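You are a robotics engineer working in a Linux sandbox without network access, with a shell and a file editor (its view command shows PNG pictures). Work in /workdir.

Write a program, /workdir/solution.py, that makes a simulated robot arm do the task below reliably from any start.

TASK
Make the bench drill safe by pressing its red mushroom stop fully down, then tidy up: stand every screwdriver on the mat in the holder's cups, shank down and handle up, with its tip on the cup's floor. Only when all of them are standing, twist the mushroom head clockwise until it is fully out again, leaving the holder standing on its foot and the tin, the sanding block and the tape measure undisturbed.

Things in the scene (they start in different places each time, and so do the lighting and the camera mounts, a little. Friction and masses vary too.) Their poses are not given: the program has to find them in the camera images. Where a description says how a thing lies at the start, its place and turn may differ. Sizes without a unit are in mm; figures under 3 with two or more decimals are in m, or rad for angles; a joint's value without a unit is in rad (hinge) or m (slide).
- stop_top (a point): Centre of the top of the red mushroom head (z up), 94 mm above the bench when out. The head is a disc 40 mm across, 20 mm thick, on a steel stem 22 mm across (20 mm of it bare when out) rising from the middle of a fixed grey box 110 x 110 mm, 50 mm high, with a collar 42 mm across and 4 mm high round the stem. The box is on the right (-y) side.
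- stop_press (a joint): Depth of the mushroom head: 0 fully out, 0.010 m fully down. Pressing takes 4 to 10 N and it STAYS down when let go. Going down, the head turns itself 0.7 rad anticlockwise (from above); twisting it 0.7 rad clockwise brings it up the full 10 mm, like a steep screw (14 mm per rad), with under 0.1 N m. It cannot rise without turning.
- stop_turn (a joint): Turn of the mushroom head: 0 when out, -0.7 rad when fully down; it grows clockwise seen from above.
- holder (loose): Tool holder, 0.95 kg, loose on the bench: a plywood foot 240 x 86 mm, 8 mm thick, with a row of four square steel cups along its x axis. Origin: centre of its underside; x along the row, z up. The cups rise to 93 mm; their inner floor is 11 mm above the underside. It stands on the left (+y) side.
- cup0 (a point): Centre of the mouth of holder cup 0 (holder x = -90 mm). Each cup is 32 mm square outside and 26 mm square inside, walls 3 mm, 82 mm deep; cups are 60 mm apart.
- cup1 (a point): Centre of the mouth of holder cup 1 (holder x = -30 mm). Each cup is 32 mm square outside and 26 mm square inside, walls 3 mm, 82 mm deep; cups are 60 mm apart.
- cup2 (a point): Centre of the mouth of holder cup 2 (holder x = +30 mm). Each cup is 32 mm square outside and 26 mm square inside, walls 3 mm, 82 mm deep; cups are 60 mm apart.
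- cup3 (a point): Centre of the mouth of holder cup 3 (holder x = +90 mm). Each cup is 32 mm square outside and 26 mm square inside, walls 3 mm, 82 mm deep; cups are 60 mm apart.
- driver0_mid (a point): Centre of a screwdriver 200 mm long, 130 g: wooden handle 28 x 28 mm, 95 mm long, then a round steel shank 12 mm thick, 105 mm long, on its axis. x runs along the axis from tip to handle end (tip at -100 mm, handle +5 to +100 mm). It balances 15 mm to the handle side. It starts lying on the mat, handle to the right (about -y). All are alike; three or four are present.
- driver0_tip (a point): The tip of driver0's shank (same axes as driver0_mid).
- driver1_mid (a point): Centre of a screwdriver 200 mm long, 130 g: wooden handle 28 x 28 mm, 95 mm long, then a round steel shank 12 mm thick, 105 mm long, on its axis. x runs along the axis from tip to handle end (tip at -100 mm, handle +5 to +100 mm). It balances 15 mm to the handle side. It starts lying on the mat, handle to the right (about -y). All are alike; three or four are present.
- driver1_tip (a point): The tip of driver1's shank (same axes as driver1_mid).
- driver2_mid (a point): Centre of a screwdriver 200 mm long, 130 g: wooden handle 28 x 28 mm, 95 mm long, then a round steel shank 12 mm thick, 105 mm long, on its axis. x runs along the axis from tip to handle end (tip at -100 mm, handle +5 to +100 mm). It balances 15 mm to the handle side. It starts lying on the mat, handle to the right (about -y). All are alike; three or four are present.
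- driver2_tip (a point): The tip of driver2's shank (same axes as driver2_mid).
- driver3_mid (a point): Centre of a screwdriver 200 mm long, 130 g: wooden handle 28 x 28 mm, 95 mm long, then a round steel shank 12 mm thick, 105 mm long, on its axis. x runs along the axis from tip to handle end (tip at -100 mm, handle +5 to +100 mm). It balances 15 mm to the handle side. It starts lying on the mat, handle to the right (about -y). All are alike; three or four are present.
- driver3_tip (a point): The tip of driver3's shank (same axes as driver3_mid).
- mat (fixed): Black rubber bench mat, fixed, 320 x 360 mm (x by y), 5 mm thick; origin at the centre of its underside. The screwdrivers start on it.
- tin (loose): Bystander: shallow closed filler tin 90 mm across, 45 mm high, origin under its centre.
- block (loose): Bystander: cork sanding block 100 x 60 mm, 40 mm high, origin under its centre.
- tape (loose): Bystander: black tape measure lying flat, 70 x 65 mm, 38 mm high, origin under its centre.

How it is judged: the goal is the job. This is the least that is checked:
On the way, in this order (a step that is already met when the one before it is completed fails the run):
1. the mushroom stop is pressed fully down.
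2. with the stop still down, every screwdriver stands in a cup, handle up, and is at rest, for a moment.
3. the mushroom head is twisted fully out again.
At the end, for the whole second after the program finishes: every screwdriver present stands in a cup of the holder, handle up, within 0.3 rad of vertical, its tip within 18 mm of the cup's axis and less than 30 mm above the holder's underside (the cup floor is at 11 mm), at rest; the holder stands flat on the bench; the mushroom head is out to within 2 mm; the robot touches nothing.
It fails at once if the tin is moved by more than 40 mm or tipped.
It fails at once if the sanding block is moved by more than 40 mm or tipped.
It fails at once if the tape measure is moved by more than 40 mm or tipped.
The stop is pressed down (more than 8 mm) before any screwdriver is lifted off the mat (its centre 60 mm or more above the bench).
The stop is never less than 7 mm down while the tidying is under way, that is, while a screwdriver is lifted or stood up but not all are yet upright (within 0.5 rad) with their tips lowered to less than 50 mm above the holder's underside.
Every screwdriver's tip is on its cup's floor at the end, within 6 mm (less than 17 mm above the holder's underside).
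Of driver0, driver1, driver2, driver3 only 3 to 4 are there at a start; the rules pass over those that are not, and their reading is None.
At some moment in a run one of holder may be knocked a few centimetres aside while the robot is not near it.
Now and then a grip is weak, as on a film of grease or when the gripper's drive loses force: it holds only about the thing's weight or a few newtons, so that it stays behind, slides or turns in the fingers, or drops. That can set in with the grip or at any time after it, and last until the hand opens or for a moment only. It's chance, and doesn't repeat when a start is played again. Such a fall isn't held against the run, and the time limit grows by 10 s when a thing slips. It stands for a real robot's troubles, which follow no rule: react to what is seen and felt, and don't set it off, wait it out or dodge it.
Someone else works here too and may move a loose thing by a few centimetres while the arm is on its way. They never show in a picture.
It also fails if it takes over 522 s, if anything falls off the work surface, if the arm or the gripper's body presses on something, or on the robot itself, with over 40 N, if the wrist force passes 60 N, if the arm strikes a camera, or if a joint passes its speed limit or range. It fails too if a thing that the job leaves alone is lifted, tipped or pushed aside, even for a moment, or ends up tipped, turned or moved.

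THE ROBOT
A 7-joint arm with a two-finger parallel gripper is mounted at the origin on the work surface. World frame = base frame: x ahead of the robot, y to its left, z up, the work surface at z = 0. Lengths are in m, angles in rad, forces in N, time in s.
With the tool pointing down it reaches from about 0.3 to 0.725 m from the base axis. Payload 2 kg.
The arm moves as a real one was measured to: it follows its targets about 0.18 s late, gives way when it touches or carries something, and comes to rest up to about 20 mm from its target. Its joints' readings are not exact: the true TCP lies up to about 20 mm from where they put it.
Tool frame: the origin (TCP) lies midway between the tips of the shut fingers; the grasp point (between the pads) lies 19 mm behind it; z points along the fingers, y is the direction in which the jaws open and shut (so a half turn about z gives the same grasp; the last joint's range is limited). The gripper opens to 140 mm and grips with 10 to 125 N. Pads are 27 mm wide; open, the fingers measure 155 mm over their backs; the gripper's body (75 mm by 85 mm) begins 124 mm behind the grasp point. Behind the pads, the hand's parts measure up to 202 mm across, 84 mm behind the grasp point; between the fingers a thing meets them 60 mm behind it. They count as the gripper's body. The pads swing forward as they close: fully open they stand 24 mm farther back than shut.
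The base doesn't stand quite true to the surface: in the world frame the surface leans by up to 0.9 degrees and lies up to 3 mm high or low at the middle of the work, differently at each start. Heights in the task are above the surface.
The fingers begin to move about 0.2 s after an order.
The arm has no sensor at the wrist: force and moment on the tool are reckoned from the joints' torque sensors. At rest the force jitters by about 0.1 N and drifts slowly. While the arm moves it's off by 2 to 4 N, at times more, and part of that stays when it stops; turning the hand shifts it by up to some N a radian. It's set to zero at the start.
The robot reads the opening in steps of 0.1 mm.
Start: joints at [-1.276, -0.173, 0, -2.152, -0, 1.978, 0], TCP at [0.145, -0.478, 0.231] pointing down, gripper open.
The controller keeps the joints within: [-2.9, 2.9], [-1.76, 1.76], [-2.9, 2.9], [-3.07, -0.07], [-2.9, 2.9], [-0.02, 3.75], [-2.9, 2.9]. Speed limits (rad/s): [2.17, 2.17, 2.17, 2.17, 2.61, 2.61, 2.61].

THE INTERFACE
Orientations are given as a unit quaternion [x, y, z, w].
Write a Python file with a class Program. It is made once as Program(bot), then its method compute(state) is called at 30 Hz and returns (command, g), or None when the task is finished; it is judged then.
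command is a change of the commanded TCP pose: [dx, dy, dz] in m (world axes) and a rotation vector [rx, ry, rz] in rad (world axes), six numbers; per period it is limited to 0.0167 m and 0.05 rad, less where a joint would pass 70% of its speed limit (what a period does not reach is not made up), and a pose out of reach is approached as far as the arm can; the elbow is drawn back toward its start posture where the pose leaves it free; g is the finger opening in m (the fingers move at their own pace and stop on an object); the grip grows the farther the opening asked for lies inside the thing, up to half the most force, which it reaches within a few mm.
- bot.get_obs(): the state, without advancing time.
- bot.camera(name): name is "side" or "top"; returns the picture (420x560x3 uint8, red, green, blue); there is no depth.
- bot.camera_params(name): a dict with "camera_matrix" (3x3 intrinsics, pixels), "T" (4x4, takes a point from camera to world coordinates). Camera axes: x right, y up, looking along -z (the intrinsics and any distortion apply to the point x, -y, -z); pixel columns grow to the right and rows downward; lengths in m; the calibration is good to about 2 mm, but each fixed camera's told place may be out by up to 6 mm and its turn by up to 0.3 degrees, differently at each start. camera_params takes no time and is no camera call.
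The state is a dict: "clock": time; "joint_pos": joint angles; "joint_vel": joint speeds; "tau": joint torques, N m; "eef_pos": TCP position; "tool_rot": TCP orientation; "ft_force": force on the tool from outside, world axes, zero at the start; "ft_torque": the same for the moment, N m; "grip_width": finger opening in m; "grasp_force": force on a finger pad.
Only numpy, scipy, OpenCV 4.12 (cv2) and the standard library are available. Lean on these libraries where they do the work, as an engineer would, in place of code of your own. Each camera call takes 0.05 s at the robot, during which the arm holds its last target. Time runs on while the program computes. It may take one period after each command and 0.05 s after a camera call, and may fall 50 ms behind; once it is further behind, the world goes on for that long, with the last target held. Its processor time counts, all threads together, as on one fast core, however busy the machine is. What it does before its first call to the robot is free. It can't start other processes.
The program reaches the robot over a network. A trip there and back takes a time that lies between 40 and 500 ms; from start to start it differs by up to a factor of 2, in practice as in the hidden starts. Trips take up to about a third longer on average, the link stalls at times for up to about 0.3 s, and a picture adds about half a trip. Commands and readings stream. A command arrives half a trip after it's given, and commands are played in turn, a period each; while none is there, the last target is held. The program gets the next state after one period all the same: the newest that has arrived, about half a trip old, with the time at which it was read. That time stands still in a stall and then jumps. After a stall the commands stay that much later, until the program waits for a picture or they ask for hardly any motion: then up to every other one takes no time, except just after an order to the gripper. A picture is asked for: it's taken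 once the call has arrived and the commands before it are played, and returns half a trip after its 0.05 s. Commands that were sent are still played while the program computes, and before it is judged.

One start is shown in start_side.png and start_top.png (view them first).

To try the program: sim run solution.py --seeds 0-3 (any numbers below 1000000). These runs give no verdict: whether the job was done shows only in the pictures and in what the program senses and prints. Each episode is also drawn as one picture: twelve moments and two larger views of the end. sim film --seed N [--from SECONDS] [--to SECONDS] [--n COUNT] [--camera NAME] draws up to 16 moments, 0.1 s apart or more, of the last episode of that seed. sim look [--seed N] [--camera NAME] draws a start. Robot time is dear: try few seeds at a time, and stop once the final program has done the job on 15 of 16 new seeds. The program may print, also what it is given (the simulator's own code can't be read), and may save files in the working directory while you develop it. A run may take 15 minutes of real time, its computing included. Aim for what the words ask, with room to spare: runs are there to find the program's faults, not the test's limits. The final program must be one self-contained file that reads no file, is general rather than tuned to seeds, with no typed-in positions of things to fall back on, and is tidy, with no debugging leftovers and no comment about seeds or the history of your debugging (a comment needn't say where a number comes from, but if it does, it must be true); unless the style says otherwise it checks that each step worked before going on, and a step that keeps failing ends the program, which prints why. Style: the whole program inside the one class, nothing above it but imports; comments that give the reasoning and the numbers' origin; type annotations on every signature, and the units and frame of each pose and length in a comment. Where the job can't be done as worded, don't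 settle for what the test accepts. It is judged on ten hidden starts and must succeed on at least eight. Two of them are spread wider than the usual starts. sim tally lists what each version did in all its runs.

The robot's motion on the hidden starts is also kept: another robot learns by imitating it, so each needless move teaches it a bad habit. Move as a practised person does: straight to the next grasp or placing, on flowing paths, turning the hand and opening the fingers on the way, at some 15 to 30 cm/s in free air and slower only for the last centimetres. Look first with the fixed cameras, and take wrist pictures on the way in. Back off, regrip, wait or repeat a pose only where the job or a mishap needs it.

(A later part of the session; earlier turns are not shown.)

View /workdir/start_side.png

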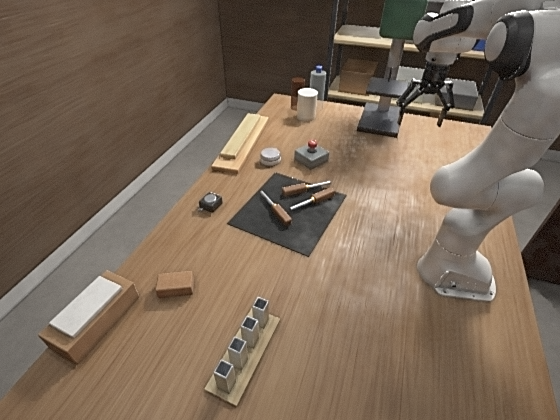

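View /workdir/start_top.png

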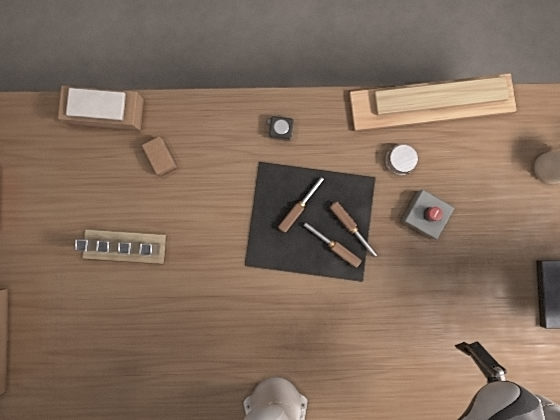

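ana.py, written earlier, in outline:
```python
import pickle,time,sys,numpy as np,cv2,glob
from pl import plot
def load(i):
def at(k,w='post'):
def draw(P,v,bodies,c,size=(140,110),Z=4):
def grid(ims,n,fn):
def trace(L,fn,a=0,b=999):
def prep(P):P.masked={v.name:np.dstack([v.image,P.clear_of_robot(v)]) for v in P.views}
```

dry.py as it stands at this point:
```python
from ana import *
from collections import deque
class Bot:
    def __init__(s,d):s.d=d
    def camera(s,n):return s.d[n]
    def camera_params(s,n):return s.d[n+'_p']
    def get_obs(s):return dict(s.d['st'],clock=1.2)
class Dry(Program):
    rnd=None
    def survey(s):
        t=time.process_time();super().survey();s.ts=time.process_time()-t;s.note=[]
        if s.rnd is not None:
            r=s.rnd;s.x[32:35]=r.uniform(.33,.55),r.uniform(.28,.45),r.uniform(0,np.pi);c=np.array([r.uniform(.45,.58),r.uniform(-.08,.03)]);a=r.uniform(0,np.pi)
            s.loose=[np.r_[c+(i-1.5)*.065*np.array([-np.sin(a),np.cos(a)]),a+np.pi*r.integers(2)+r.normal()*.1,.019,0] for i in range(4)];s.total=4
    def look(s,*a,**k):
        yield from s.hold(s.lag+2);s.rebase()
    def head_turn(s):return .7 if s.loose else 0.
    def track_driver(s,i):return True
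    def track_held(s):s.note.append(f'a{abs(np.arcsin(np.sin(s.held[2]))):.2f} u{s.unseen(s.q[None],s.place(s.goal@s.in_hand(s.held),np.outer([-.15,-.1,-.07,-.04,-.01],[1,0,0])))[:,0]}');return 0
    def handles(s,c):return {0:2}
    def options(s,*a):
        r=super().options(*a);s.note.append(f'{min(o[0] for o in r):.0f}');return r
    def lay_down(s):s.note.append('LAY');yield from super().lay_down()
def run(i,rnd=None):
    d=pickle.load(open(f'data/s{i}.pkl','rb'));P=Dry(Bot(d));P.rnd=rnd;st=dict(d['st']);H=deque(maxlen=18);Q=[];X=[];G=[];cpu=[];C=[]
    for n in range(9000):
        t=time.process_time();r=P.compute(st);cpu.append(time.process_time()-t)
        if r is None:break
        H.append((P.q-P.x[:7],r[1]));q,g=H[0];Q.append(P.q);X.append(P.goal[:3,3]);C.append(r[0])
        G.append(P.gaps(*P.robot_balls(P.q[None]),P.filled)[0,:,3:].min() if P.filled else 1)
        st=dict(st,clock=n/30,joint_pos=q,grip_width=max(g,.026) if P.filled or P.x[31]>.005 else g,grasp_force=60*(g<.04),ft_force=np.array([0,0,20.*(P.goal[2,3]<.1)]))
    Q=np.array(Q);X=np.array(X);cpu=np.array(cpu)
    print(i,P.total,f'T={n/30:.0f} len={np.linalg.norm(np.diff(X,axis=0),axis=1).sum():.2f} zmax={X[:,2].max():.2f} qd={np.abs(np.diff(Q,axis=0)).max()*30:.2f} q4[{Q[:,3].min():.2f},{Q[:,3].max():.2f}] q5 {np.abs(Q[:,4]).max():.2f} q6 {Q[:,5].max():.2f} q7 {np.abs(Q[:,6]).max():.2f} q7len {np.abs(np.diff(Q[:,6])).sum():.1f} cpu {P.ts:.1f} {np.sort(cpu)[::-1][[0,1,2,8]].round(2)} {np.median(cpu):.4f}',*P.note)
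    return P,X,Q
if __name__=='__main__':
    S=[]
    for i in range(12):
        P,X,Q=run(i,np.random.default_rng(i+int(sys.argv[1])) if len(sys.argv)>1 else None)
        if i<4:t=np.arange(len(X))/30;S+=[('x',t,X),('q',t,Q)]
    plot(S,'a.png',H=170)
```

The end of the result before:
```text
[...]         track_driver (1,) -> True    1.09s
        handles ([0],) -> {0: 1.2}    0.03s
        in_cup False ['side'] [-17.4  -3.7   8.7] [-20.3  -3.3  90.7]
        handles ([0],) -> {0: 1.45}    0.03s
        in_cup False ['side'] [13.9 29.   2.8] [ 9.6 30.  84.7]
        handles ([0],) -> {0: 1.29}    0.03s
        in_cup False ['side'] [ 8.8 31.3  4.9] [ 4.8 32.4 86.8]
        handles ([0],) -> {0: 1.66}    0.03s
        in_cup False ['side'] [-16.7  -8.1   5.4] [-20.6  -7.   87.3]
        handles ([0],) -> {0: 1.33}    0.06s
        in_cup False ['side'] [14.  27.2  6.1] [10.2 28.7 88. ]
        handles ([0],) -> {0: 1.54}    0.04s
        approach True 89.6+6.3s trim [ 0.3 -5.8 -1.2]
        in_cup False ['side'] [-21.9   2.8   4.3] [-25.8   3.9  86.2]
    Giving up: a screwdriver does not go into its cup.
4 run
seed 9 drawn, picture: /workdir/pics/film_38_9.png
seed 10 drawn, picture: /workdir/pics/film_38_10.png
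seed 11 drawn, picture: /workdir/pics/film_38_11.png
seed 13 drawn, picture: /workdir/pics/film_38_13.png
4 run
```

```bash
cd /workdir && export OMP_NUM_THREADS=1 OPENBLAS_NUM_THREADS=1; sed -n '/seed 13: ran/,$p' out.txt | grep "\[[0-9]*\] t=" | cut -c1-170; cat > t14.py <<'E'
from ana import *
L,K=load('2590.515')
ims=[]
for i in (0,2,3,5,6,7,14,16):
    P=at(K[i])
    for v in P.views if len(P.views)==2 else P.views*2:ims.append(draw(P,v,['holder'],np.array([.48,.2,.05]),(200,170),2))
grid(ims,4,'a.png')
E
python3 t14.py
```

View /workdir/a.png

View /workdir/pics/film_38_13.png

```text
    [0] t=1.1 ts cpu=1.10 off=[ 151.3 -467.   220.9] trim=[0. 0. 0.] hv=0.40 hol=[0.5467 0.042  3.145 ] q=[-1.27 -0.17  0.   -2.17  0.01  1.97 -0.02]
    [1] t=5.2 ts cpu=0.72 off=[ 2.9  5.3 -6.2] trim=[0. 0. 0.] hv=0.42 hol=[0.5483 0.045  3.1586] q=[-0.92  0.44  0.18 -1.65  0.28  1.98  1.21]
    [2] t=11.0 ts cpu=0.43 off=[ 0.2 -1.1  1.2] trim=[ 0.  0. -0.] hv=0.42 hol=[0.5475 0.0478 3.1601] q=[-0.92  0.44  0.16 -1.64  0.3   1.96  1.21]
    [3] t=16.9 ts cpu=1.16 off=[-0.9  1.4 -0.1] trim=[-1.  0.  0.] hv=0.42 hol=[0.5466 0.0502 3.1619] q=[-0.9   0.42  0.15 -1.67  0.31  1.98  1.2 ]
    [4] t=22.1 ts cpu=0.61 off=[1.4 5.2 0.3] trim=[-0.  0.  0.] hv=0.36 hol=[0.5459 0.0519 3.1611] q=[-0.94  0.34  0.26 -2.1   0.72  2.05  0.81]
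    [5] t=29.8 ts cpu=1.11 off=[ 1.2 -0.6  2.3] trim=[ 0. -0.  0.] hv=0.38 hol=[0.5451 0.0523 3.1629] q=[-0.59  0.18  0.27 -1.93  0.9   1.88 -2.05]
    [6] t=33.9 s cpu=0.13 off=[-1.9  0.5  0.7] trim=[-2.  0. -0.] hv=0.45 hol=[0.5449 0.053  3.1605] q=[-0.49  0.4   0.22 -1.93  0.91  2.04 -2.14]
    [7] t=36.6 t cpu=0.20 off=[-3.6  1.1  0.5] trim=[0. 0. 0.] hv=0.30 hol=[0.5486 0.0689 3.1605] q=[-0.51  0.01  0.14 -2.41  0.63  2.28 -2.08]
    [8] t=44.4 ts cpu=0.98 off=[ 4.   0.4 -1.1] trim=[-1. -1. -1.] hv=0.32 hol=[0.5451 0.0537 3.1654] q=[-0.44  0.14  0.01 -2.12  1.14  1.71  0.81]
    [9] t=46.3 ts cpu=0.43 off=[2.  1.2 0.6] trim=[0. 0. 0.] hv=0.38 hol=[0.5453 0.0547 3.1654] q=[-0.46  0.15  0.03 -2.12  1.14  1.71  0.81]
    [10] t=50.6 t cpu=0.10 off=[ 2.  -1.5  4.6] trim=[0. 0. 0.] hv=0.34 hol=[0.5487 0.0785 3.1654] q=[ 0.5   0.65  0.04 -1.41 -0.42  1.83  2.27]
    [11] t=56.8 ts cpu=0.30 off=[-2.4 -1.7 -4.2] trim=[ 1.  1. -0.] hv=0.38 hol=[0.5445 0.0547 3.1627] q=[-0.44  0.33  0.04 -1.86  0.99  1.53  0.8 ]
    [12] t=60.9 s cpu=0.09 off=[-1.5  3.7  0.8] trim=[-2.  1. -1.] hv=0.35 hol=[0.5232 0.0544 3.172 ] q=[-0.61  0.59  0.21 -1.78  0.88  1.65  0.77]
    [13] t=63.4 ts cpu=0.17 off=[ 3.1 -1.2  3.7] trim=[0. 0. 0.] hv=0.34 hol=[0.5446 0.0556 3.1603] q=[-0.68  0.39  0.27 -1.74  0.89  1.51  0.96]
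    [14] t=67.5 s cpu=0.12 off=[-1.3 -0.3 -5.3] trim=[2. 0. 0.] hv=0.36 hol=[0.5498 0.084  3.2403] q=[-0.68  0.63  0.29 -1.75  0.83  1.66  0.8 ]
    [15] t=70.0 ts cpu=0.71 off=[3.8 0.2 4.9] trim=[0. 0. 0.] hv=0.34 hol=[0.5445 0.0563 3.1618] q=[-0.73  0.42  0.33 -1.71  0.87  1.5   0.98]
    [16] t=74.0 s cpu=0.09 off=[-0.6  0.9 -3.3] trim=[ 2. -1.  0.] hv=0.38 hol=[0.5479 0.0841 3.1618] q=[-0.71  0.65  0.32 -1.74  0.82  1.65  0.81]
    [17] t=76.5 ts cpu=0.81 off=[ 2.7 -1.1  2.5] trim=[0. 0. 0.] hv=0.35 hol=[0.5443 0.0572 3.1665] q=[-0.75  0.44  0.34 -1.7   0.86  1.49  0.98]
    [18] t=80.5 s cpu=0.08 off=[-0.5  1.2 -2.6] trim=[ 2. -1. -0.] hv=0.36 hol=[0.5233 0.0569 3.1757] q=[-0.7   0.63  0.32 -1.77  0.84  1.67  0.81]
    [19] t=83.1 ts cpu=0.48 off=[ 2.  -1.6  3. ] trim=[0. 0. 0.] hv=0.35 hol=[0.5445 0.058  3.1635] q=[-0.73  0.41  0.34 -1.73  0.87  1.51  0.98]
    [20] t=87.1 s cpu=0.13 off=[-0.1  0.3 -2.3] trim=[ 2. -2.  0.] hv=0.39 hol=[0.5456 0.086  3.2435] q=[-0.7   0.62  0.31 -1.77  0.83  1.66  0.8 ]
    [21] t=89.6 ts cpu=1.36 off=[ 2.1 -1.7  3.1] trim=[0. 0. 0.] hv=0.34 hol=[0.5445 0.0586 3.1627] q=[-0.74  0.41  0.33 -1.74  0.87  1.5   0.97]
    [22] t=96.8 s cpu=0.11 off=[-1.6 -3.6 -3.6] trim=[ 0. -6. -1.] hv=0.36 hol=[0.5229 0.0583 3.1733] q=[-0.7   0.66  0.32 -1.72  0.82  1.66  0.82]
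```

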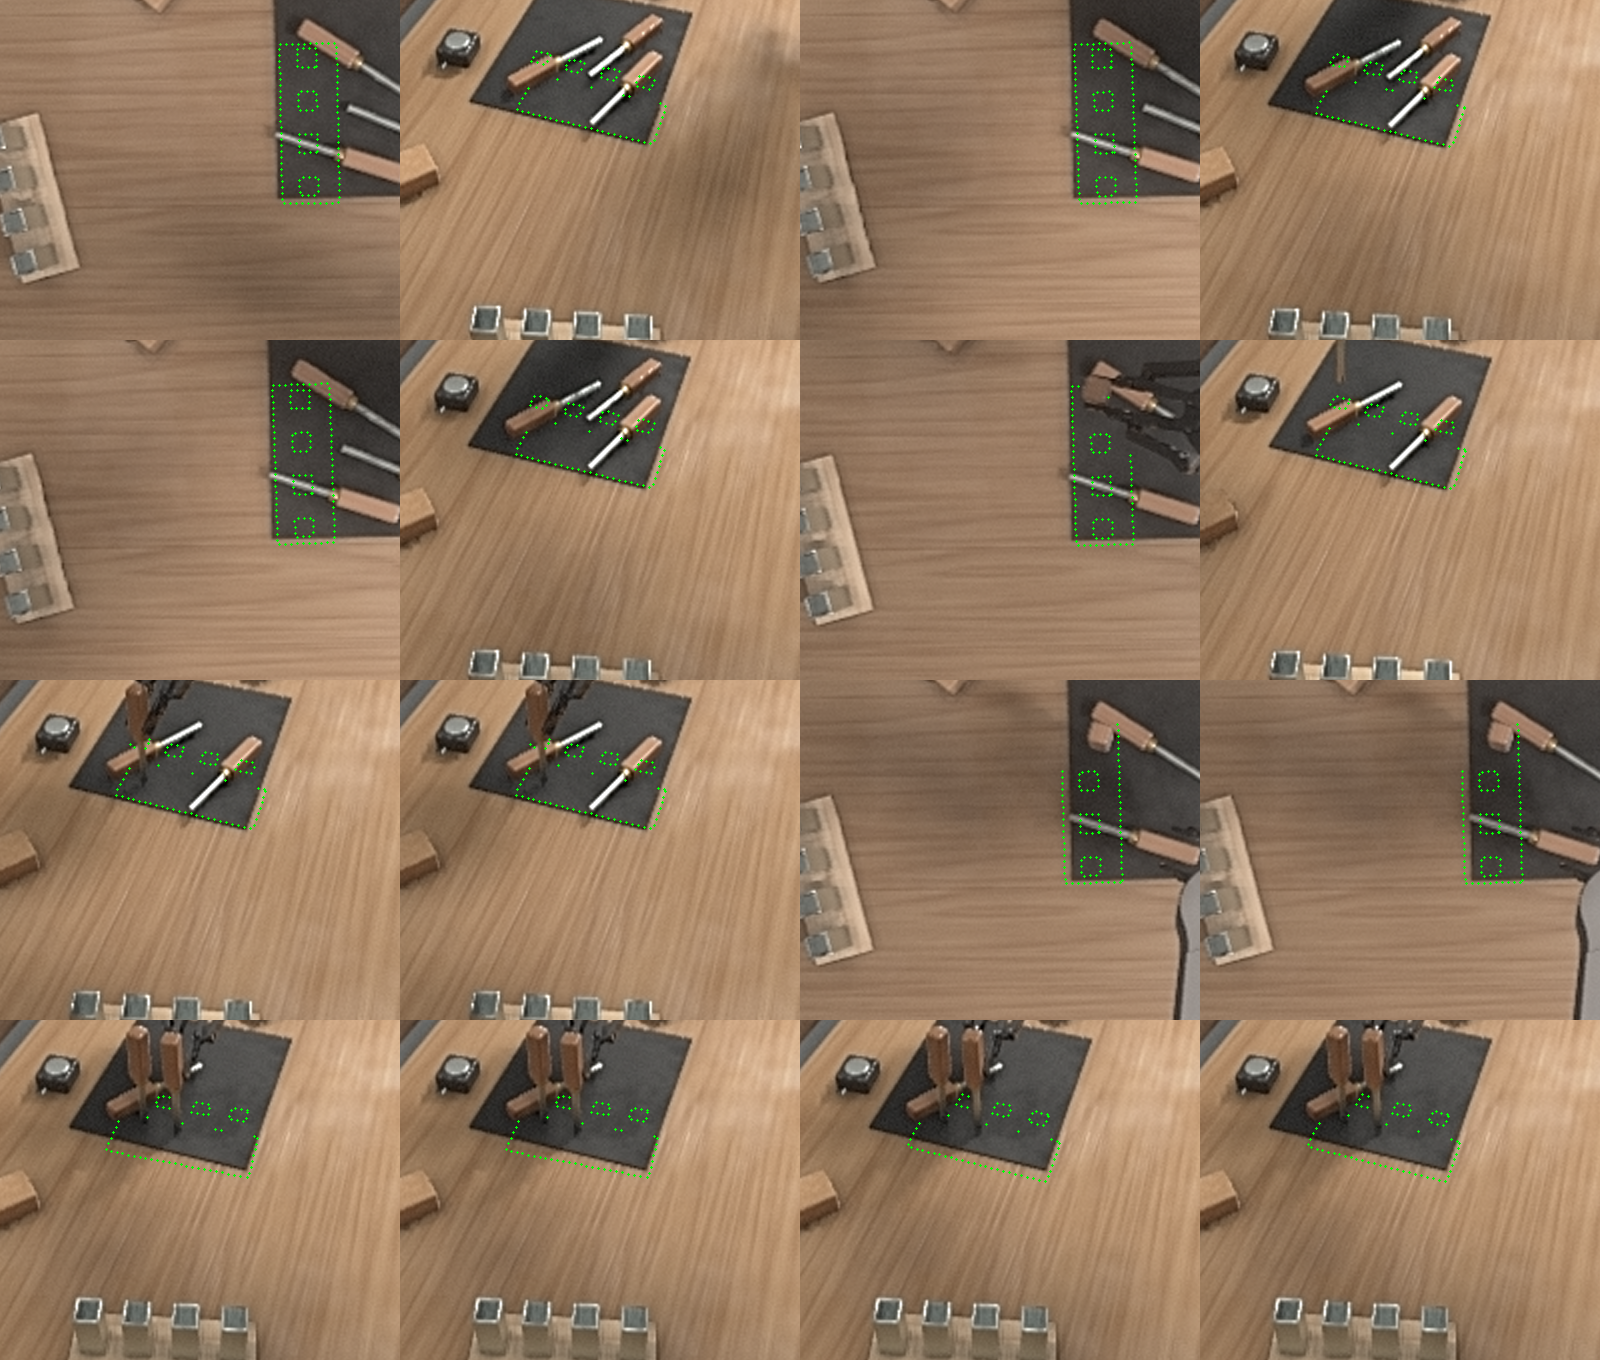

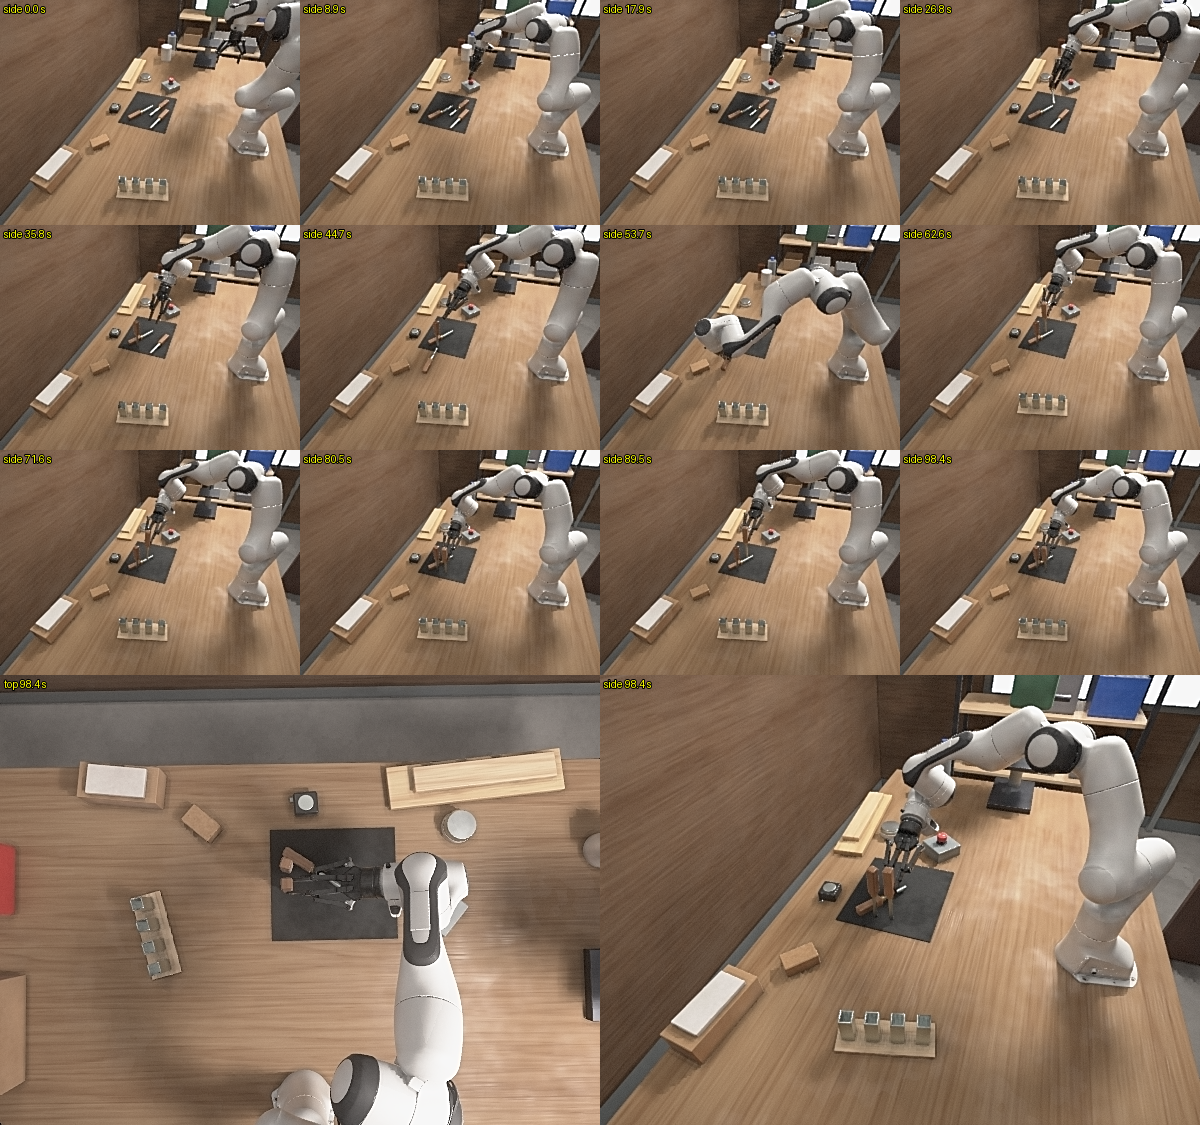

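```bash
cd /workdir && cat snap.py; ls data | head -40; sim look --help 2>&1 | head -20
```

```text
import numpy as np, pickle, time, os
class Program:
    def __init__(s, bot):
        s.bot=bot
    def compute(s, st):
        b=s.bot
        d={'st':st}
        for c in ('top','side'):
            d[c]=b.camera(c); d[c+'_p']=b.camera_params(c); print(c,b.get_obs()['clock'])
        np.set_printoptions(precision=4,suppress=True)
        pickle.dump(d,open(f'/workdir/data/snap_{time.time():.3f}.pkl','wb'))
        return None
probe.pkl
probe0.pkl
probe3.pkl
run_1799219114.33.pkl
run_1799220249.72.pkl
run_1799220249.73.pkl
run_1799220249.94.pkl
run_1799221058.54.pkl
run_1799221058.95.pkl
run_1799221059.16.pkl
run_1799221708.948.pkl
run_1799221709.055.pkl
run_1799221709.062.pkl
run_1799221709.085.pkl
run_1799222112.923.pkl
run_1799222112.924.pkl
run_1799222112.934.pkl
run_1799222112.962.pkl
run_1799222135.050.pkl
run_1799222135.073.pkl
run_1799222135.145.pkl
run_1799222135.222.pkl
run_1799222590.266.pkl
run_1799222590.457.pkl
run_1799222590.515.pkl
run_1799222590.558.pkl
s0.pkl
s1.pkl
s10.pkl
s11.pkl
s2.pkl
s3.pkl
s4.pkl
s5.pkl
s6.pkl
s7.pkl
s8.pkl
s9.pkl
usage: sim look [-h] [--seed SEED] [--camera CAMERA]

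options:
  -h, --help       show this help message and exit
  --seed SEED
  --camera CAMERA
```

```bash
cd /workdir && export OMP_NUM_THREADS=1 OPENBLAS_NUM_THREADS=1; sim run snap.py --seeds 12-47 > snapout.txt; tail -2 snapout.txt; i=12; for f in $(ls data/snap_*.pkl); do mv $f data/s$i.pkl; i=$((i+1)); done; echo $i
cat > sv.py <<'E'
from ana import *
from dry import Bot
def survey(i):
    d=pickle.load(open(f'data/s{i}.pkl','rb'));P=Program(Bot(d));P.state=dict(d['st']);hv=[];f=P.find_holder
    P.find_holder=lambda *a:(hv.append(f(*a)),hv[-1])[1]
    t=time.process_time()
    try:P.survey();e=''
    except P.Failure as x:e=str(x)
    return P,hv,e,time.process_time()-t
if __name__=='__main__':
    ims=[]
    for i in range(int(sys.argv[1]),int(sys.argv[2])):
        P,hv,e,t=survey(i);print(i,P.total,round(hv[0][0],2),hv[0][1],P.x[32:35],P.mark_out and round(P.mark_out,2),e,round(t,1))
        v=P.views[0];im=np.uint8(v.image[:,:,::-1]).copy()
        for b in ('holder','mat','stop'):
            for p in P.outline(b,v)[1][::4]:cv2.circle(im,np.int32(p.round()).tolist(),0,(0,255,0),-1)
        for d in P.loose:
            p=P.project(v,P.place(P.lying(d),P.SPINE[[0,-1]]));cv2.circle(im,np.int32(p[0]).tolist(),2,(255,0,0),-1);cv2.circle(im,np.int32(p[1]).tolist(),2,(0,0,255),-1)
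        im=im[90:330,70:480];cv2.putText(im,str(i),(5,15),0,.5,(255,255,255));ims.append(im)
    grid(ims,4,'a.png')
E
python3 sv.py 12 48
```

View /workdir/a.png

```text
    side 0.9583
36 run
48
12 3 0.4 [0.54 0.06 3.  ] [0.547 0.042 3.145] -0.68  0.9
13 3 1.16 [0.385 0.388 1.3  ] [0.383 0.388 1.276] -0.75  1.0
14 3 0.8 [0.418 0.309 2.9  ] [0.416 0.308 2.917] -0.21  1.0
15 4 0.99 [0.552 0.337 2.9  ] [0.553 0.334 2.941] 0.51  0.9
16 4 0.77 [0.511 0.387 2.7  ] [0.507 0.387 2.743] -0.5  1.0
17 4 1.05 [0.429 0.269 0.9  ] [0.429 0.267 0.946] -0.47  0.9
18 4 0.92 [0.41 0.36 2.3 ] [0.41  0.356 2.321] -0.87  0.9
19 4 1.03 [0.48  0.375 0.8  ] [0.481 0.377 0.829] -0.86  0.9
20 3 0.88 [0.426 0.254 2.1  ] [0.428 0.251 2.074] -0.09  0.9
21 3 0.73 [0.539 0.244 0.7  ] [0.545 0.242 0.715] None  0.8
22 4 0.96 [0.442 0.372 1.3  ] [0.444 0.368 1.247] 0.18  0.9
23 4 1.15 [0.451 0.405 2.   ] [0.45  0.405 1.994] -0.42  0.9
24 3 0.63 [0.414 0.374 0.3  ] [0.412 0.374 0.265] 0.15  0.9
25 4 0.67 [0.41 0.36 2.1 ] [0.41  0.359 2.082] -0.19  0.9
26 4 1.08 [0.61  0.221 2.6  ] [0.612 0.218 2.605] 0.08  0.9
27 3 0.85 [0.551 0.269 2.5  ] [0.551 0.267 2.532] -0.25  0.9
28 4 0.85 [0.465 0.419 1.4  ] [0.467 0.417 1.448] -0.77  0.9
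29 3 0.76 [0.49  0.337 1.9  ] [0.488 0.336 1.93 ] 0.06  0.9
30 4 0.55 [0.486 0.326 1.1  ] [0.489 0.327 1.073] -0.12  0.9
31 3 0.85 [0.536 0.348 1.9  ] [0.533 0.346 1.913] -0.3  0.8
32 3 0.89 [0.457 0.43  2.   ] [0.457 0.427 2.012] 0.02  0.9
33 3 0.77 [0.476 0.391 1.5  ] [0.478 0.387 1.477] 0.15  0.9
34 3 0.66 [0.428 0.448 0.8  ] [0.433 0.446 0.827] -0.12  0.9
35 3 0.96 [0.41 0.36 1.4 ] [0.412 0.359 1.352] 0.6  0.9
36 3 1.19 [0.503 0.325 2.5  ] [0.506 0.325 2.474] 0.06  0.8
37 3 0.86 [0.5  0.26 0.4 ] [0.501 0.259 0.374] 0.17  0.9
38 3 1.0 [0.435 0.245 2.4  ] [0.44  0.241 2.432] 0.15  0.8
39 3 0.87 [0.548 0.349 2.3  ] [0.548 0.348 2.291] 0.16  0.8
40 3 0.79 [0.526 0.367 1.7  ] [0.525 0.364 1.661] -0.06  0.8
41 3 0.67 [0.438 0.364 0.   ] [0.437 0.364 0.001] 0.57  0.9
42 3 0.97 [0.513 0.388 2.1  ] [0.515 0.387 2.05 ] 0.3  0.8
43 4 0.78 [0.454 0.278 2.6  ] [0.453 0.275 2.623] -0.21  0.8
44 4 1.1 [0.539 0.385 2.1  ] [0.539 0.382 2.114] 0.58  0.9
45 3 1.0 [0.573 0.337 2.6  ] [0.572 0.332 2.556] -0.09  0.9
46 4 0.72 [0.581 0.229 0.   ] [ 0.584  0.227 -0.034] -0.24  0.8
47 4 0.9 [0.49 0.42 0.  ] [0.494 0.415 0.03 ] -0.21  0.8
```

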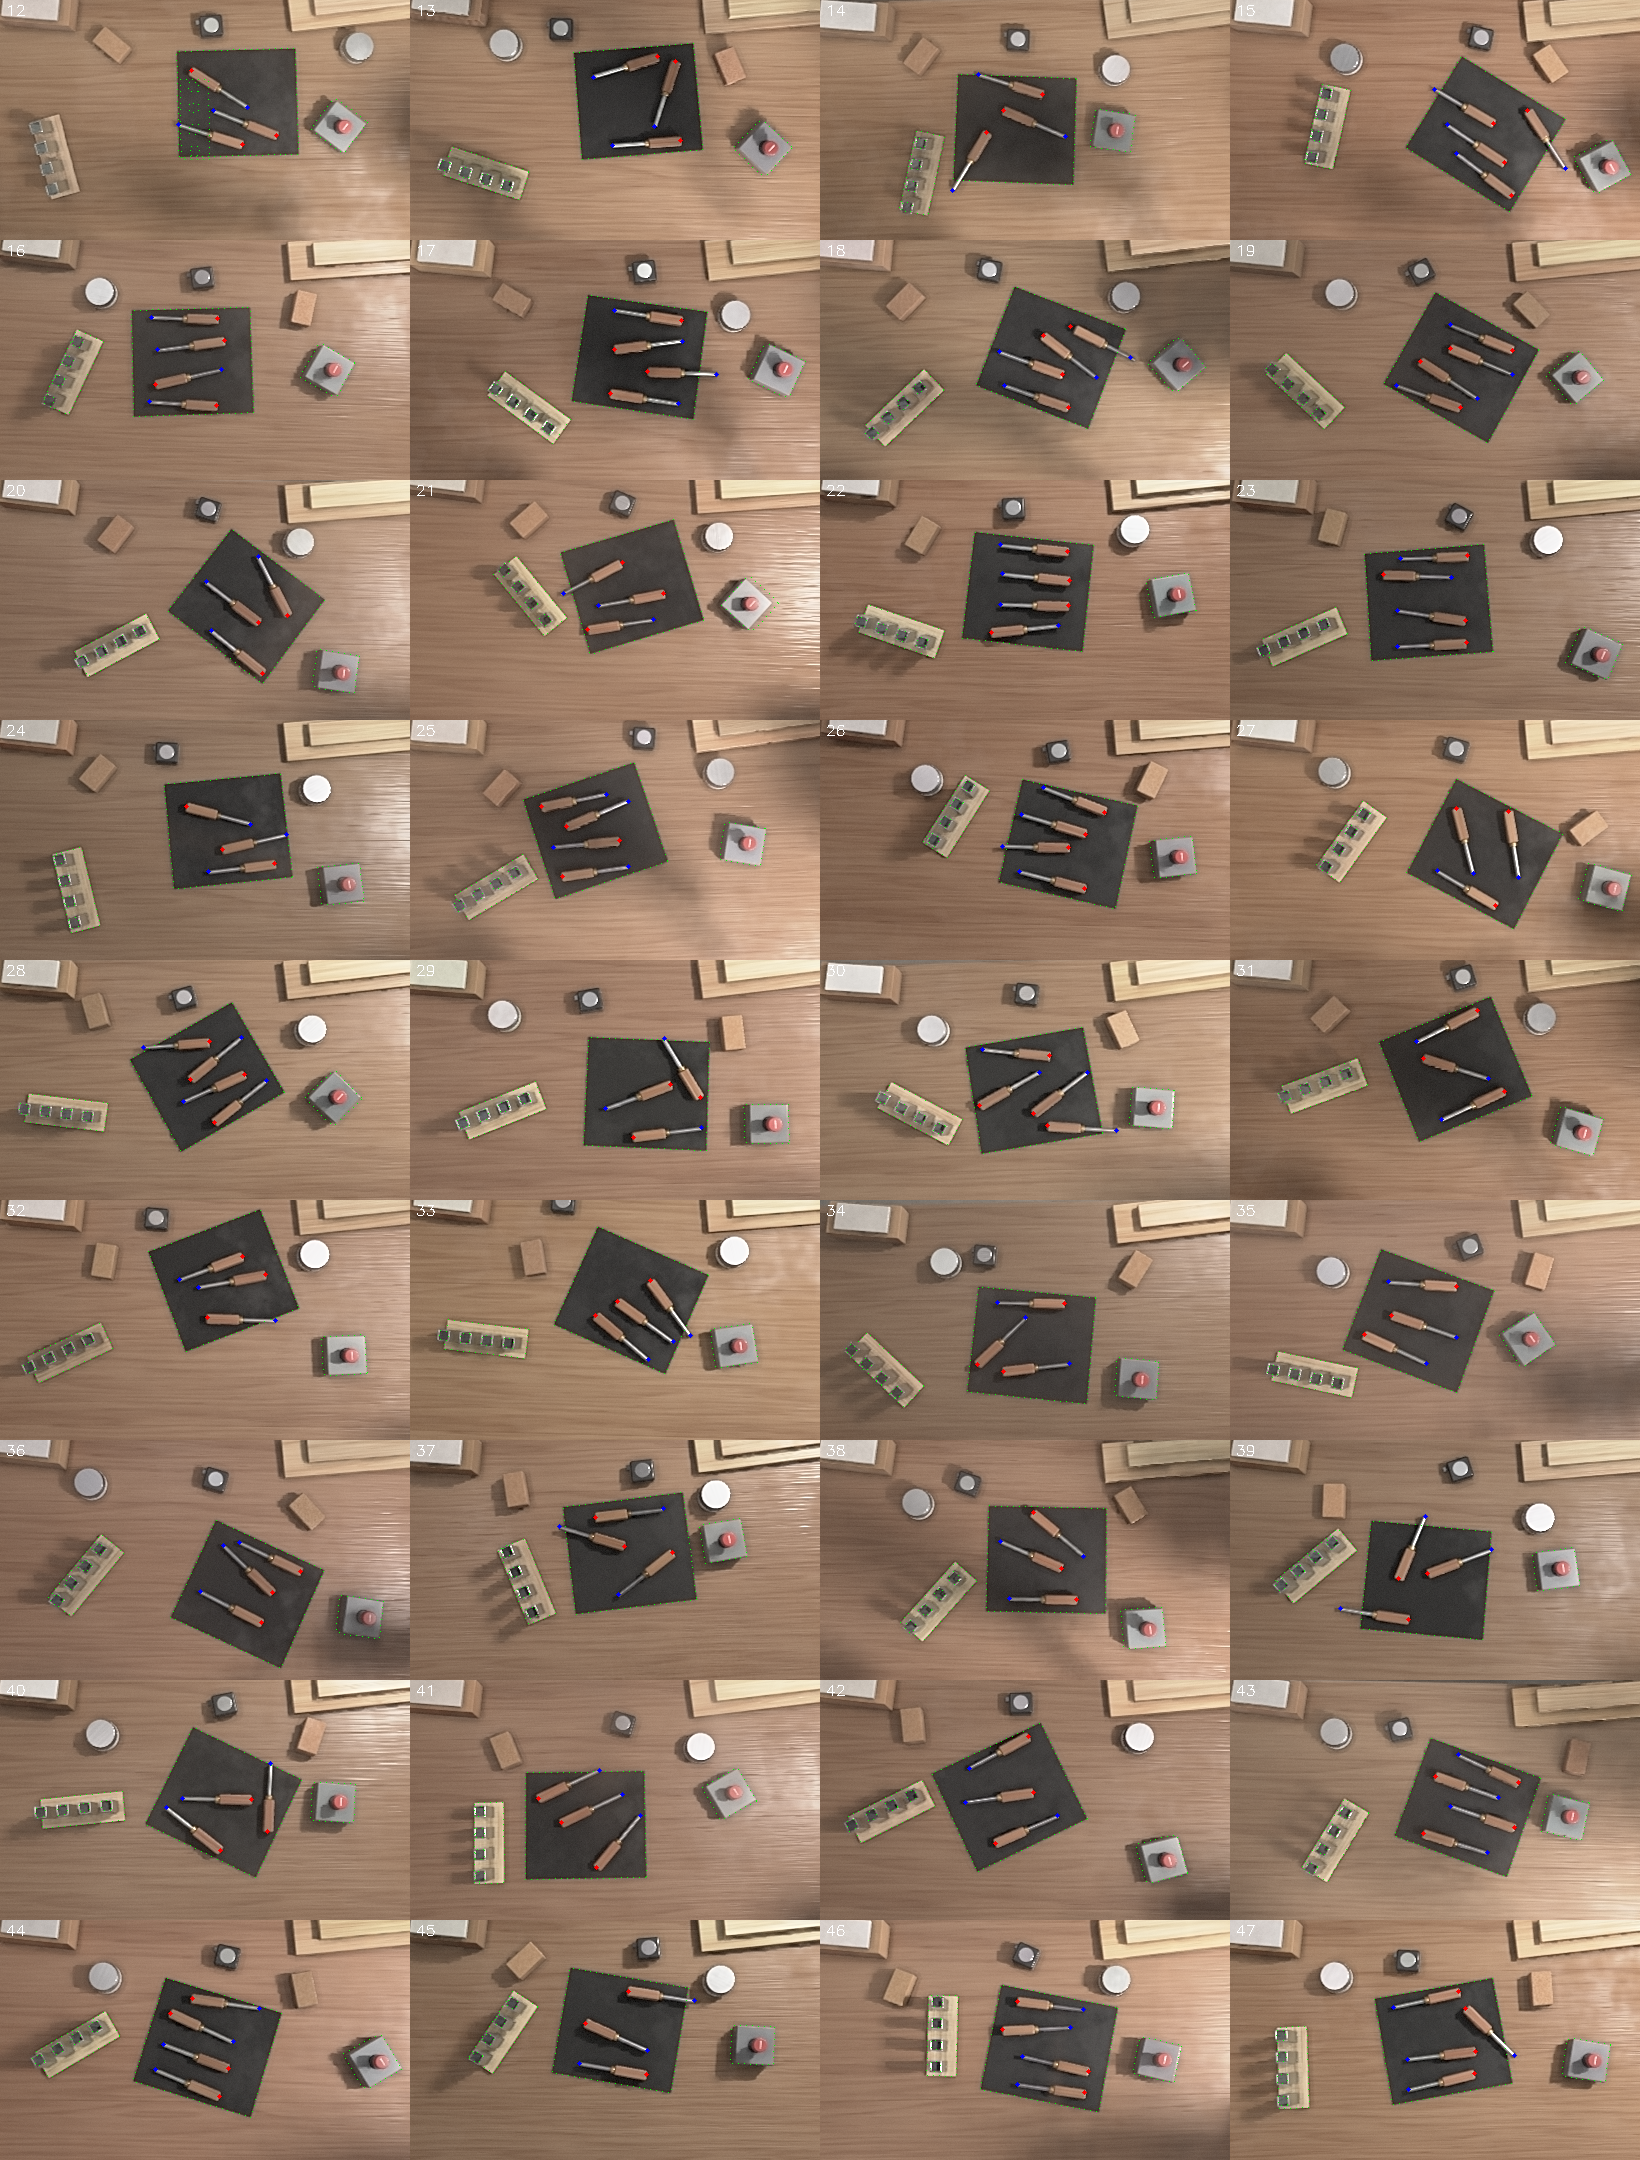

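```bash
cd /workdir && export OMP_NUM_THREADS=1 OPENBLAS_NUM_THREADS=1; cat > t15.py <<'E'
from sv import *
T={}
for i in range(48):
    P,hv,e,t=survey(i)
    if i==12:
        P.__init__(P.bot);P.state=P.bot.get_obs();f=P.find_holder;P.find_holder=lambda c,r,y:(1,f([.48,.42],.06,y)[1]);P.survey();print(f([.48,.42],.06,np.arange(0,3.14,.1)))
    T[i]=P.x.copy();o=[]
    for v in P.views:
        S=lambda pts:P.sample(cv2.GaussianBlur(v.image,(0,0),.8),P.project(v,P.place(P.pose('holder'),np.array(pts)))[None])[0]
        xs=np.linspace(-.11,.11,12)
        c=[S([(x,y,.008) for x in xs for y in (-.035,.035)]),S([(x,y,0) for x in xs for y in (-.056,.056)]),S([(x+a,b,.093) for x in P.CUP_X for a in (-.006,.006) for b in (-.006,.006)])]
        r=[k/(k.sum(1,keepdims=True)+30) for k in c];m=lambda a:np.median(a,axis=0)
        o.append(f'ply {m(r[0]@P.PLYWOOD):.3f} {m(r[1]@P.PLYWOOD):.3f} br {m(c[0].sum(1))/m(c[1].sum(1)):.2f} grey m{m(r[2]@P.GREY):.3f} f{m(r[0]@P.GREY):.3f} b{m(r[1]@P.GREY):.3f} R{m(c[2][:,0]):4.0f}/{m(c[1][:,0]):4.0f}')
    print(f'{i:2d}',' | '.join(o))
pickle.dump(T,open('truth.pkl','wb'))
E
python3 t15.py
```

```text
 0 ply 0.122 0.058 br 1.62 grey m0.054 f-0.014 b-0.059 R  80/ 116 | ply 0.126 0.061 br 1.36 grey m0.051 f-0.022 b-0.060 R  58/ 114
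 1 ply 0.131 0.058 br 1.49 grey m0.052 f-0.017 b-0.062 R  93/ 132 | ply 0.134 0.059 br 1.47 grey m0.059 f-0.031 b-0.076 R  97/ 146
 2 ply 0.120 0.047 br 1.79 grey m0.037 f-0.020 b-0.068 R  88/ 123 | ply 0.131 0.054 br 1.32 grey m0.046 f-0.024 b-0.070 R  49/ 132
 3 ply 0.111 0.056 br 1.44 grey m0.036 f-0.023 b-0.056 R  69/ 139 | ply 0.108 0.054 br 1.00 grey m0.034 f-0.032 b-0.060 R  52/ 154
 4 ply 0.108 0.046 br 1.45 grey m0.041 f-0.020 b-0.055 R  75/ 142 | ply 0.105 0.057 br 1.38 grey m0.055 f-0.035 b-0.052 R  53/ 151
 5 ply 0.123 0.059 br 1.49 grey m0.047 f-0.017 b-0.051 R  65/ 138 | ply 0.127 0.070 br 1.39 grey m0.025 f-0.026 b-0.049 R  64/ 109
 6 ply 0.101 0.051 br 1.35 grey m0.029 f-0.029 b-0.061 R  75/ 128 | ply 0.111 0.061 br 1.34 grey m0.063 f-0.030 b-0.054 R  96/ 164
 7 ply 0.127 0.054 br 1.50 grey m0.051 f-0.021 b-0.058 R  71/ 118 | ply 0.129 0.056 br 1.39 grey m0.027 f-0.027 b-0.065 R  70/ 130
 8 ply 0.097 0.039 br 1.49 grey m0.037 f-0.026 b-0.061 R  67/ 146 | ply 0.106 0.057 br 1.41 grey m0.025 f-0.031 b-0.056 R  46/ 106
 9 ply 0.121 0.051 br 1.54 grey m0.059 f-0.015 b-0.066 R  98/ 124 | ply 0.126 0.067 br 1.54 grey m0.041 f-0.020 b-0.057 R  45/  65
10 ply 0.105 0.055 br 1.47 grey m0.039 f-0.027 b-0.056 R  80/ 136 | ply 0.103 0.063 br 1.28 grey m0.008 f-0.029 b-0.052 R  86/ 115
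11 ply 0.122 0.058 br 1.43 grey m0.040 f-0.021 b-0.068 R  92/ 155 | ply 0.126 0.066 br 1.34 grey m0.027 f-0.024 b-0.070 R  92/ 160
(0.45008328557014465, array([0.447, 0.46 , 0.3  ]))
12 ply 0.106 0.067 br 1.42 grey m0.042 f-0.020 b-0.055 R 112/ 130 | ply 0.108 0.067 br 1.34 grey m0.054 f-0.031 b-0.066 R 104/ 122
13 ply 0.127 0.060 br 1.28 grey m0.047 f-0.020 b-0.057 R  83/ 123 | ply 0.134 0.058 br 1.19 grey m0.053 f-0.029 b-0.071 R  77/ 132
14 ply 0.113 0.062 br 1.35 grey m0.036 f-0.019 b-0.061 R  93/ 132 | ply 0.115 0.062 br 1.29 grey m0.044 f-0.027 b-0.071 R  72/ 118
15 ply 0.117 0.037 br 1.55 grey m0.050 f-0.012 b-0.070 R  87/ 126 | ply 0.118 0.043 br 1.36 grey m0.042 f-0.020 b-0.072 R  60/ 119
16 ply 0.117 0.058 br 1.43 grey m0.036 f-0.015 b-0.054 R  90/ 135 | ply 0.122 0.069 br 1.01 grey m0.045 f-0.019 b-0.048 R  40/ 150
17 ply 0.125 0.051 br 1.61 grey m0.042 f-0.018 b-0.060 R  83/ 140 | ply 0.136 0.064 br 1.48 grey m0.026 f-0.026 b-0.060 R  55/ 135
18 ply 0.109 0.074 br 1.57 grey m0.056 f-0.017 b-0.049 R  81/ 119 | ply 0.114 0.080 br 1.43 grey m0.063 f-0.026 b-0.056 R  54/ 125
19 ply 0.128 0.057 br 1.55 grey m0.021 f-0.018 b-0.058 R  74/ 129 | ply 0.134 0.069 br 1.38 grey m0.027 f-0.028 b-0.057 R  52/ 101
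20 ply 0.120 0.061 br 1.59 grey m0.049 f-0.020 b-0.051 R  83/ 133 | ply 0.132 0.078 br 1.50 grey m0.062 f-0.015 b-0.038 R  79/ 150
21 ply 0.115 0.053 br 1.54 grey m0.008 f-0.026 b-0.060 R  83/ 147 | ply 0.127 0.079 br 1.15 grey m0.037 f-0.041 b-0.049 R  62/ 123
22 ply 0.129 0.038 br 1.79 grey m0.055 f-0.013 b-0.068 R  89/ 130 | ply 0.128 0.050 br 1.21 grey m0.023 f-0.024 b-0.067 R  70/ 154
23 ply 0.126 0.061 br 1.50 grey m0.050 f-0.019 b-0.057 R  67/ 121 | ply 0.137 0.072 br 1.44 grey m0.069 f-0.028 b-0.054 R  79/ 142
24 ply 0.116 0.066 br 1.64 grey m0.038 f-0.017 b-0.049 R  87/ 113 | ply 0.131 0.086 br 1.80 grey m0.048 f-0.022 b-0.036 R  79/ 114
25 ply 0.107 0.059 br 1.42 grey m0.039 f-0.019 b-0.051 R 102/ 138 | ply 0.107 0.058 br 1.40 grey m0.045 f-0.026 b-0.058 R  45/  85
26 ply 0.112 0.044 br 1.48 grey m0.048 f-0.019 b-0.067 R  69/ 134 | ply 0.120 0.049 br 1.01 grey m0.041 f-0.017 b-0.072 R  63/ 172
27 ply 0.110 0.045 br 1.53 grey m0.032 f-0.017 b-0.071 R  75/ 150 | ply 0.100 0.046 br 1.08 grey m0.031 f-0.030 b-0.079 R  48/ 158
28 ply 0.109 0.066 br 1.50 grey m0.046 f-0.028 b-0.053 R  90/ 131 | ply 0.115 0.075 br 0.99 grey m0.045 f-0.032 b-0.051 R  54/ 138
29 ply 0.119 0.053 br 1.52 grey m0.061 f-0.021 b-0.055 R  91/ 142 | ply 0.120 0.054 br 1.47 grey m0.061 f-0.026 b-0.057 R  94/ 152
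30 ply 0.110 0.070 br 1.62 grey m0.040 f-0.020 b-0.051 R 104/ 144 | ply 0.103 0.071 br 1.24 grey m0.029 f-0.030 b-0.047 R  60/ 111
31 ply 0.122 0.048 br 1.57 grey m0.034 f-0.023 b-0.068 R 101/ 120 | ply 0.139 0.052 br 1.63 grey m0.056 f-0.023 b-0.080 R  84/ 129
32 ply 0.099 0.055 br 1.31 grey m0.030 f-0.030 b-0.057 R  76/ 130 | ply 0.111 0.072 br 1.24 grey m0.031 f-0.029 b-0.049 R  78/ 139
33 ply 0.119 0.068 br 1.46 grey m0.037 f-0.028 b-0.063 R  74/ 145 | ply 0.116 0.067 br 0.98 grey m-0.010 f-0.035 b-0.072 R  59/ 140
34 ply 0.105 0.070 br 1.63 grey m0.020 f-0.021 b-0.046 R  74/ 118 | ply 0.111 0.083 br 1.24 grey m0.039 f-0.028 b-0.037 R  75/ 117
35 ply 0.113 0.056 br 1.51 grey m0.029 f-0.021 b-0.051 R  85/ 140 | ply 0.122 0.063 br 1.33 grey m0.054 f-0.023 b-0.046 R  48/ 144
36 ply 0.112 0.044 br 1.42 grey m0.050 f-0.017 b-0.055 R  72/ 129 | ply 0.116 0.057 br 1.04 grey m0.041 f-0.024 b-0.052 R  62/ 158
37 ply 0.104 0.059 br 1.43 grey m0.040 f-0.024 b-0.052 R  50/ 132 | ply 0.108 0.077 br 1.11 grey m0.023 f-0.027 b-0.040 R  77/ 143
38 ply 0.125 0.052 br 1.54 grey m0.031 f-0.016 b-0.055 R  77/ 117 | ply 0.134 0.054 br 1.33 grey m0.033 f-0.027 b-0.062 R  57/ 127
39 ply 0.122 0.063 br 1.55 grey m0.059 f-0.012 b-0.052 R  83/ 123 | ply 0.122 0.074 br 1.41 grey m0.045 f-0.019 b-0.044 R  87/ 150
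40 ply 0.105 0.064 br 1.52 grey m0.034 f-0.026 b-0.049 R  85/ 134 | ply 0.116 0.074 br 1.08 grey m0.050 f-0.022 b-0.042 R  51/ 157
41 ply 0.123 0.048 br 1.69 grey m0.040 f-0.018 b-0.058 R  95/ 130 | ply 0.132 0.086 br 1.48 grey m0.020 f-0.020 b-0.033 R  83/ 123
42 ply 0.101 0.052 br 1.59 grey m0.048 f-0.022 b-0.056 R  67/ 126 | ply 0.113 0.065 br 1.57 grey m0.070 f-0.025 b-0.056 R  66/ 140
43 ply 0.119 0.072 br 1.60 grey m0.031 f-0.014 b-0.045 R  87/ 135 | ply 0.117 0.074 br 1.52 grey m0.030 f-0.027 b-0.048 R  48/ 113
44 ply 0.128 0.037 br 1.57 grey m0.040 f-0.021 b-0.064 R  76/ 129 | ply 0.123 0.043 br 1.43 grey m0.025 f-0.039 b-0.063 R  88/ 146
45 ply 0.125 0.060 br 1.63 grey m0.048 f-0.020 b-0.059 R  71/ 128 | ply 0.118 0.065 br 1.01 grey m0.037 f-0.022 b-0.054 R  50/ 170
46 ply 0.123 0.050 br 1.59 grey m0.041 f-0.012 b-0.059 R  76/ 147 | ply 0.118 0.056 br 1.34 grey m0.002 f-0.031 b-0.060 R  67/ 114
47 ply 0.130 0.056 br 1.68 grey m0.049 f-0.013 b-0.067 R 100/ 135 | ply 0.127 0.061 br 1.54 grey m0.045 f-0.026 b-0.068 R  63/ 109
```

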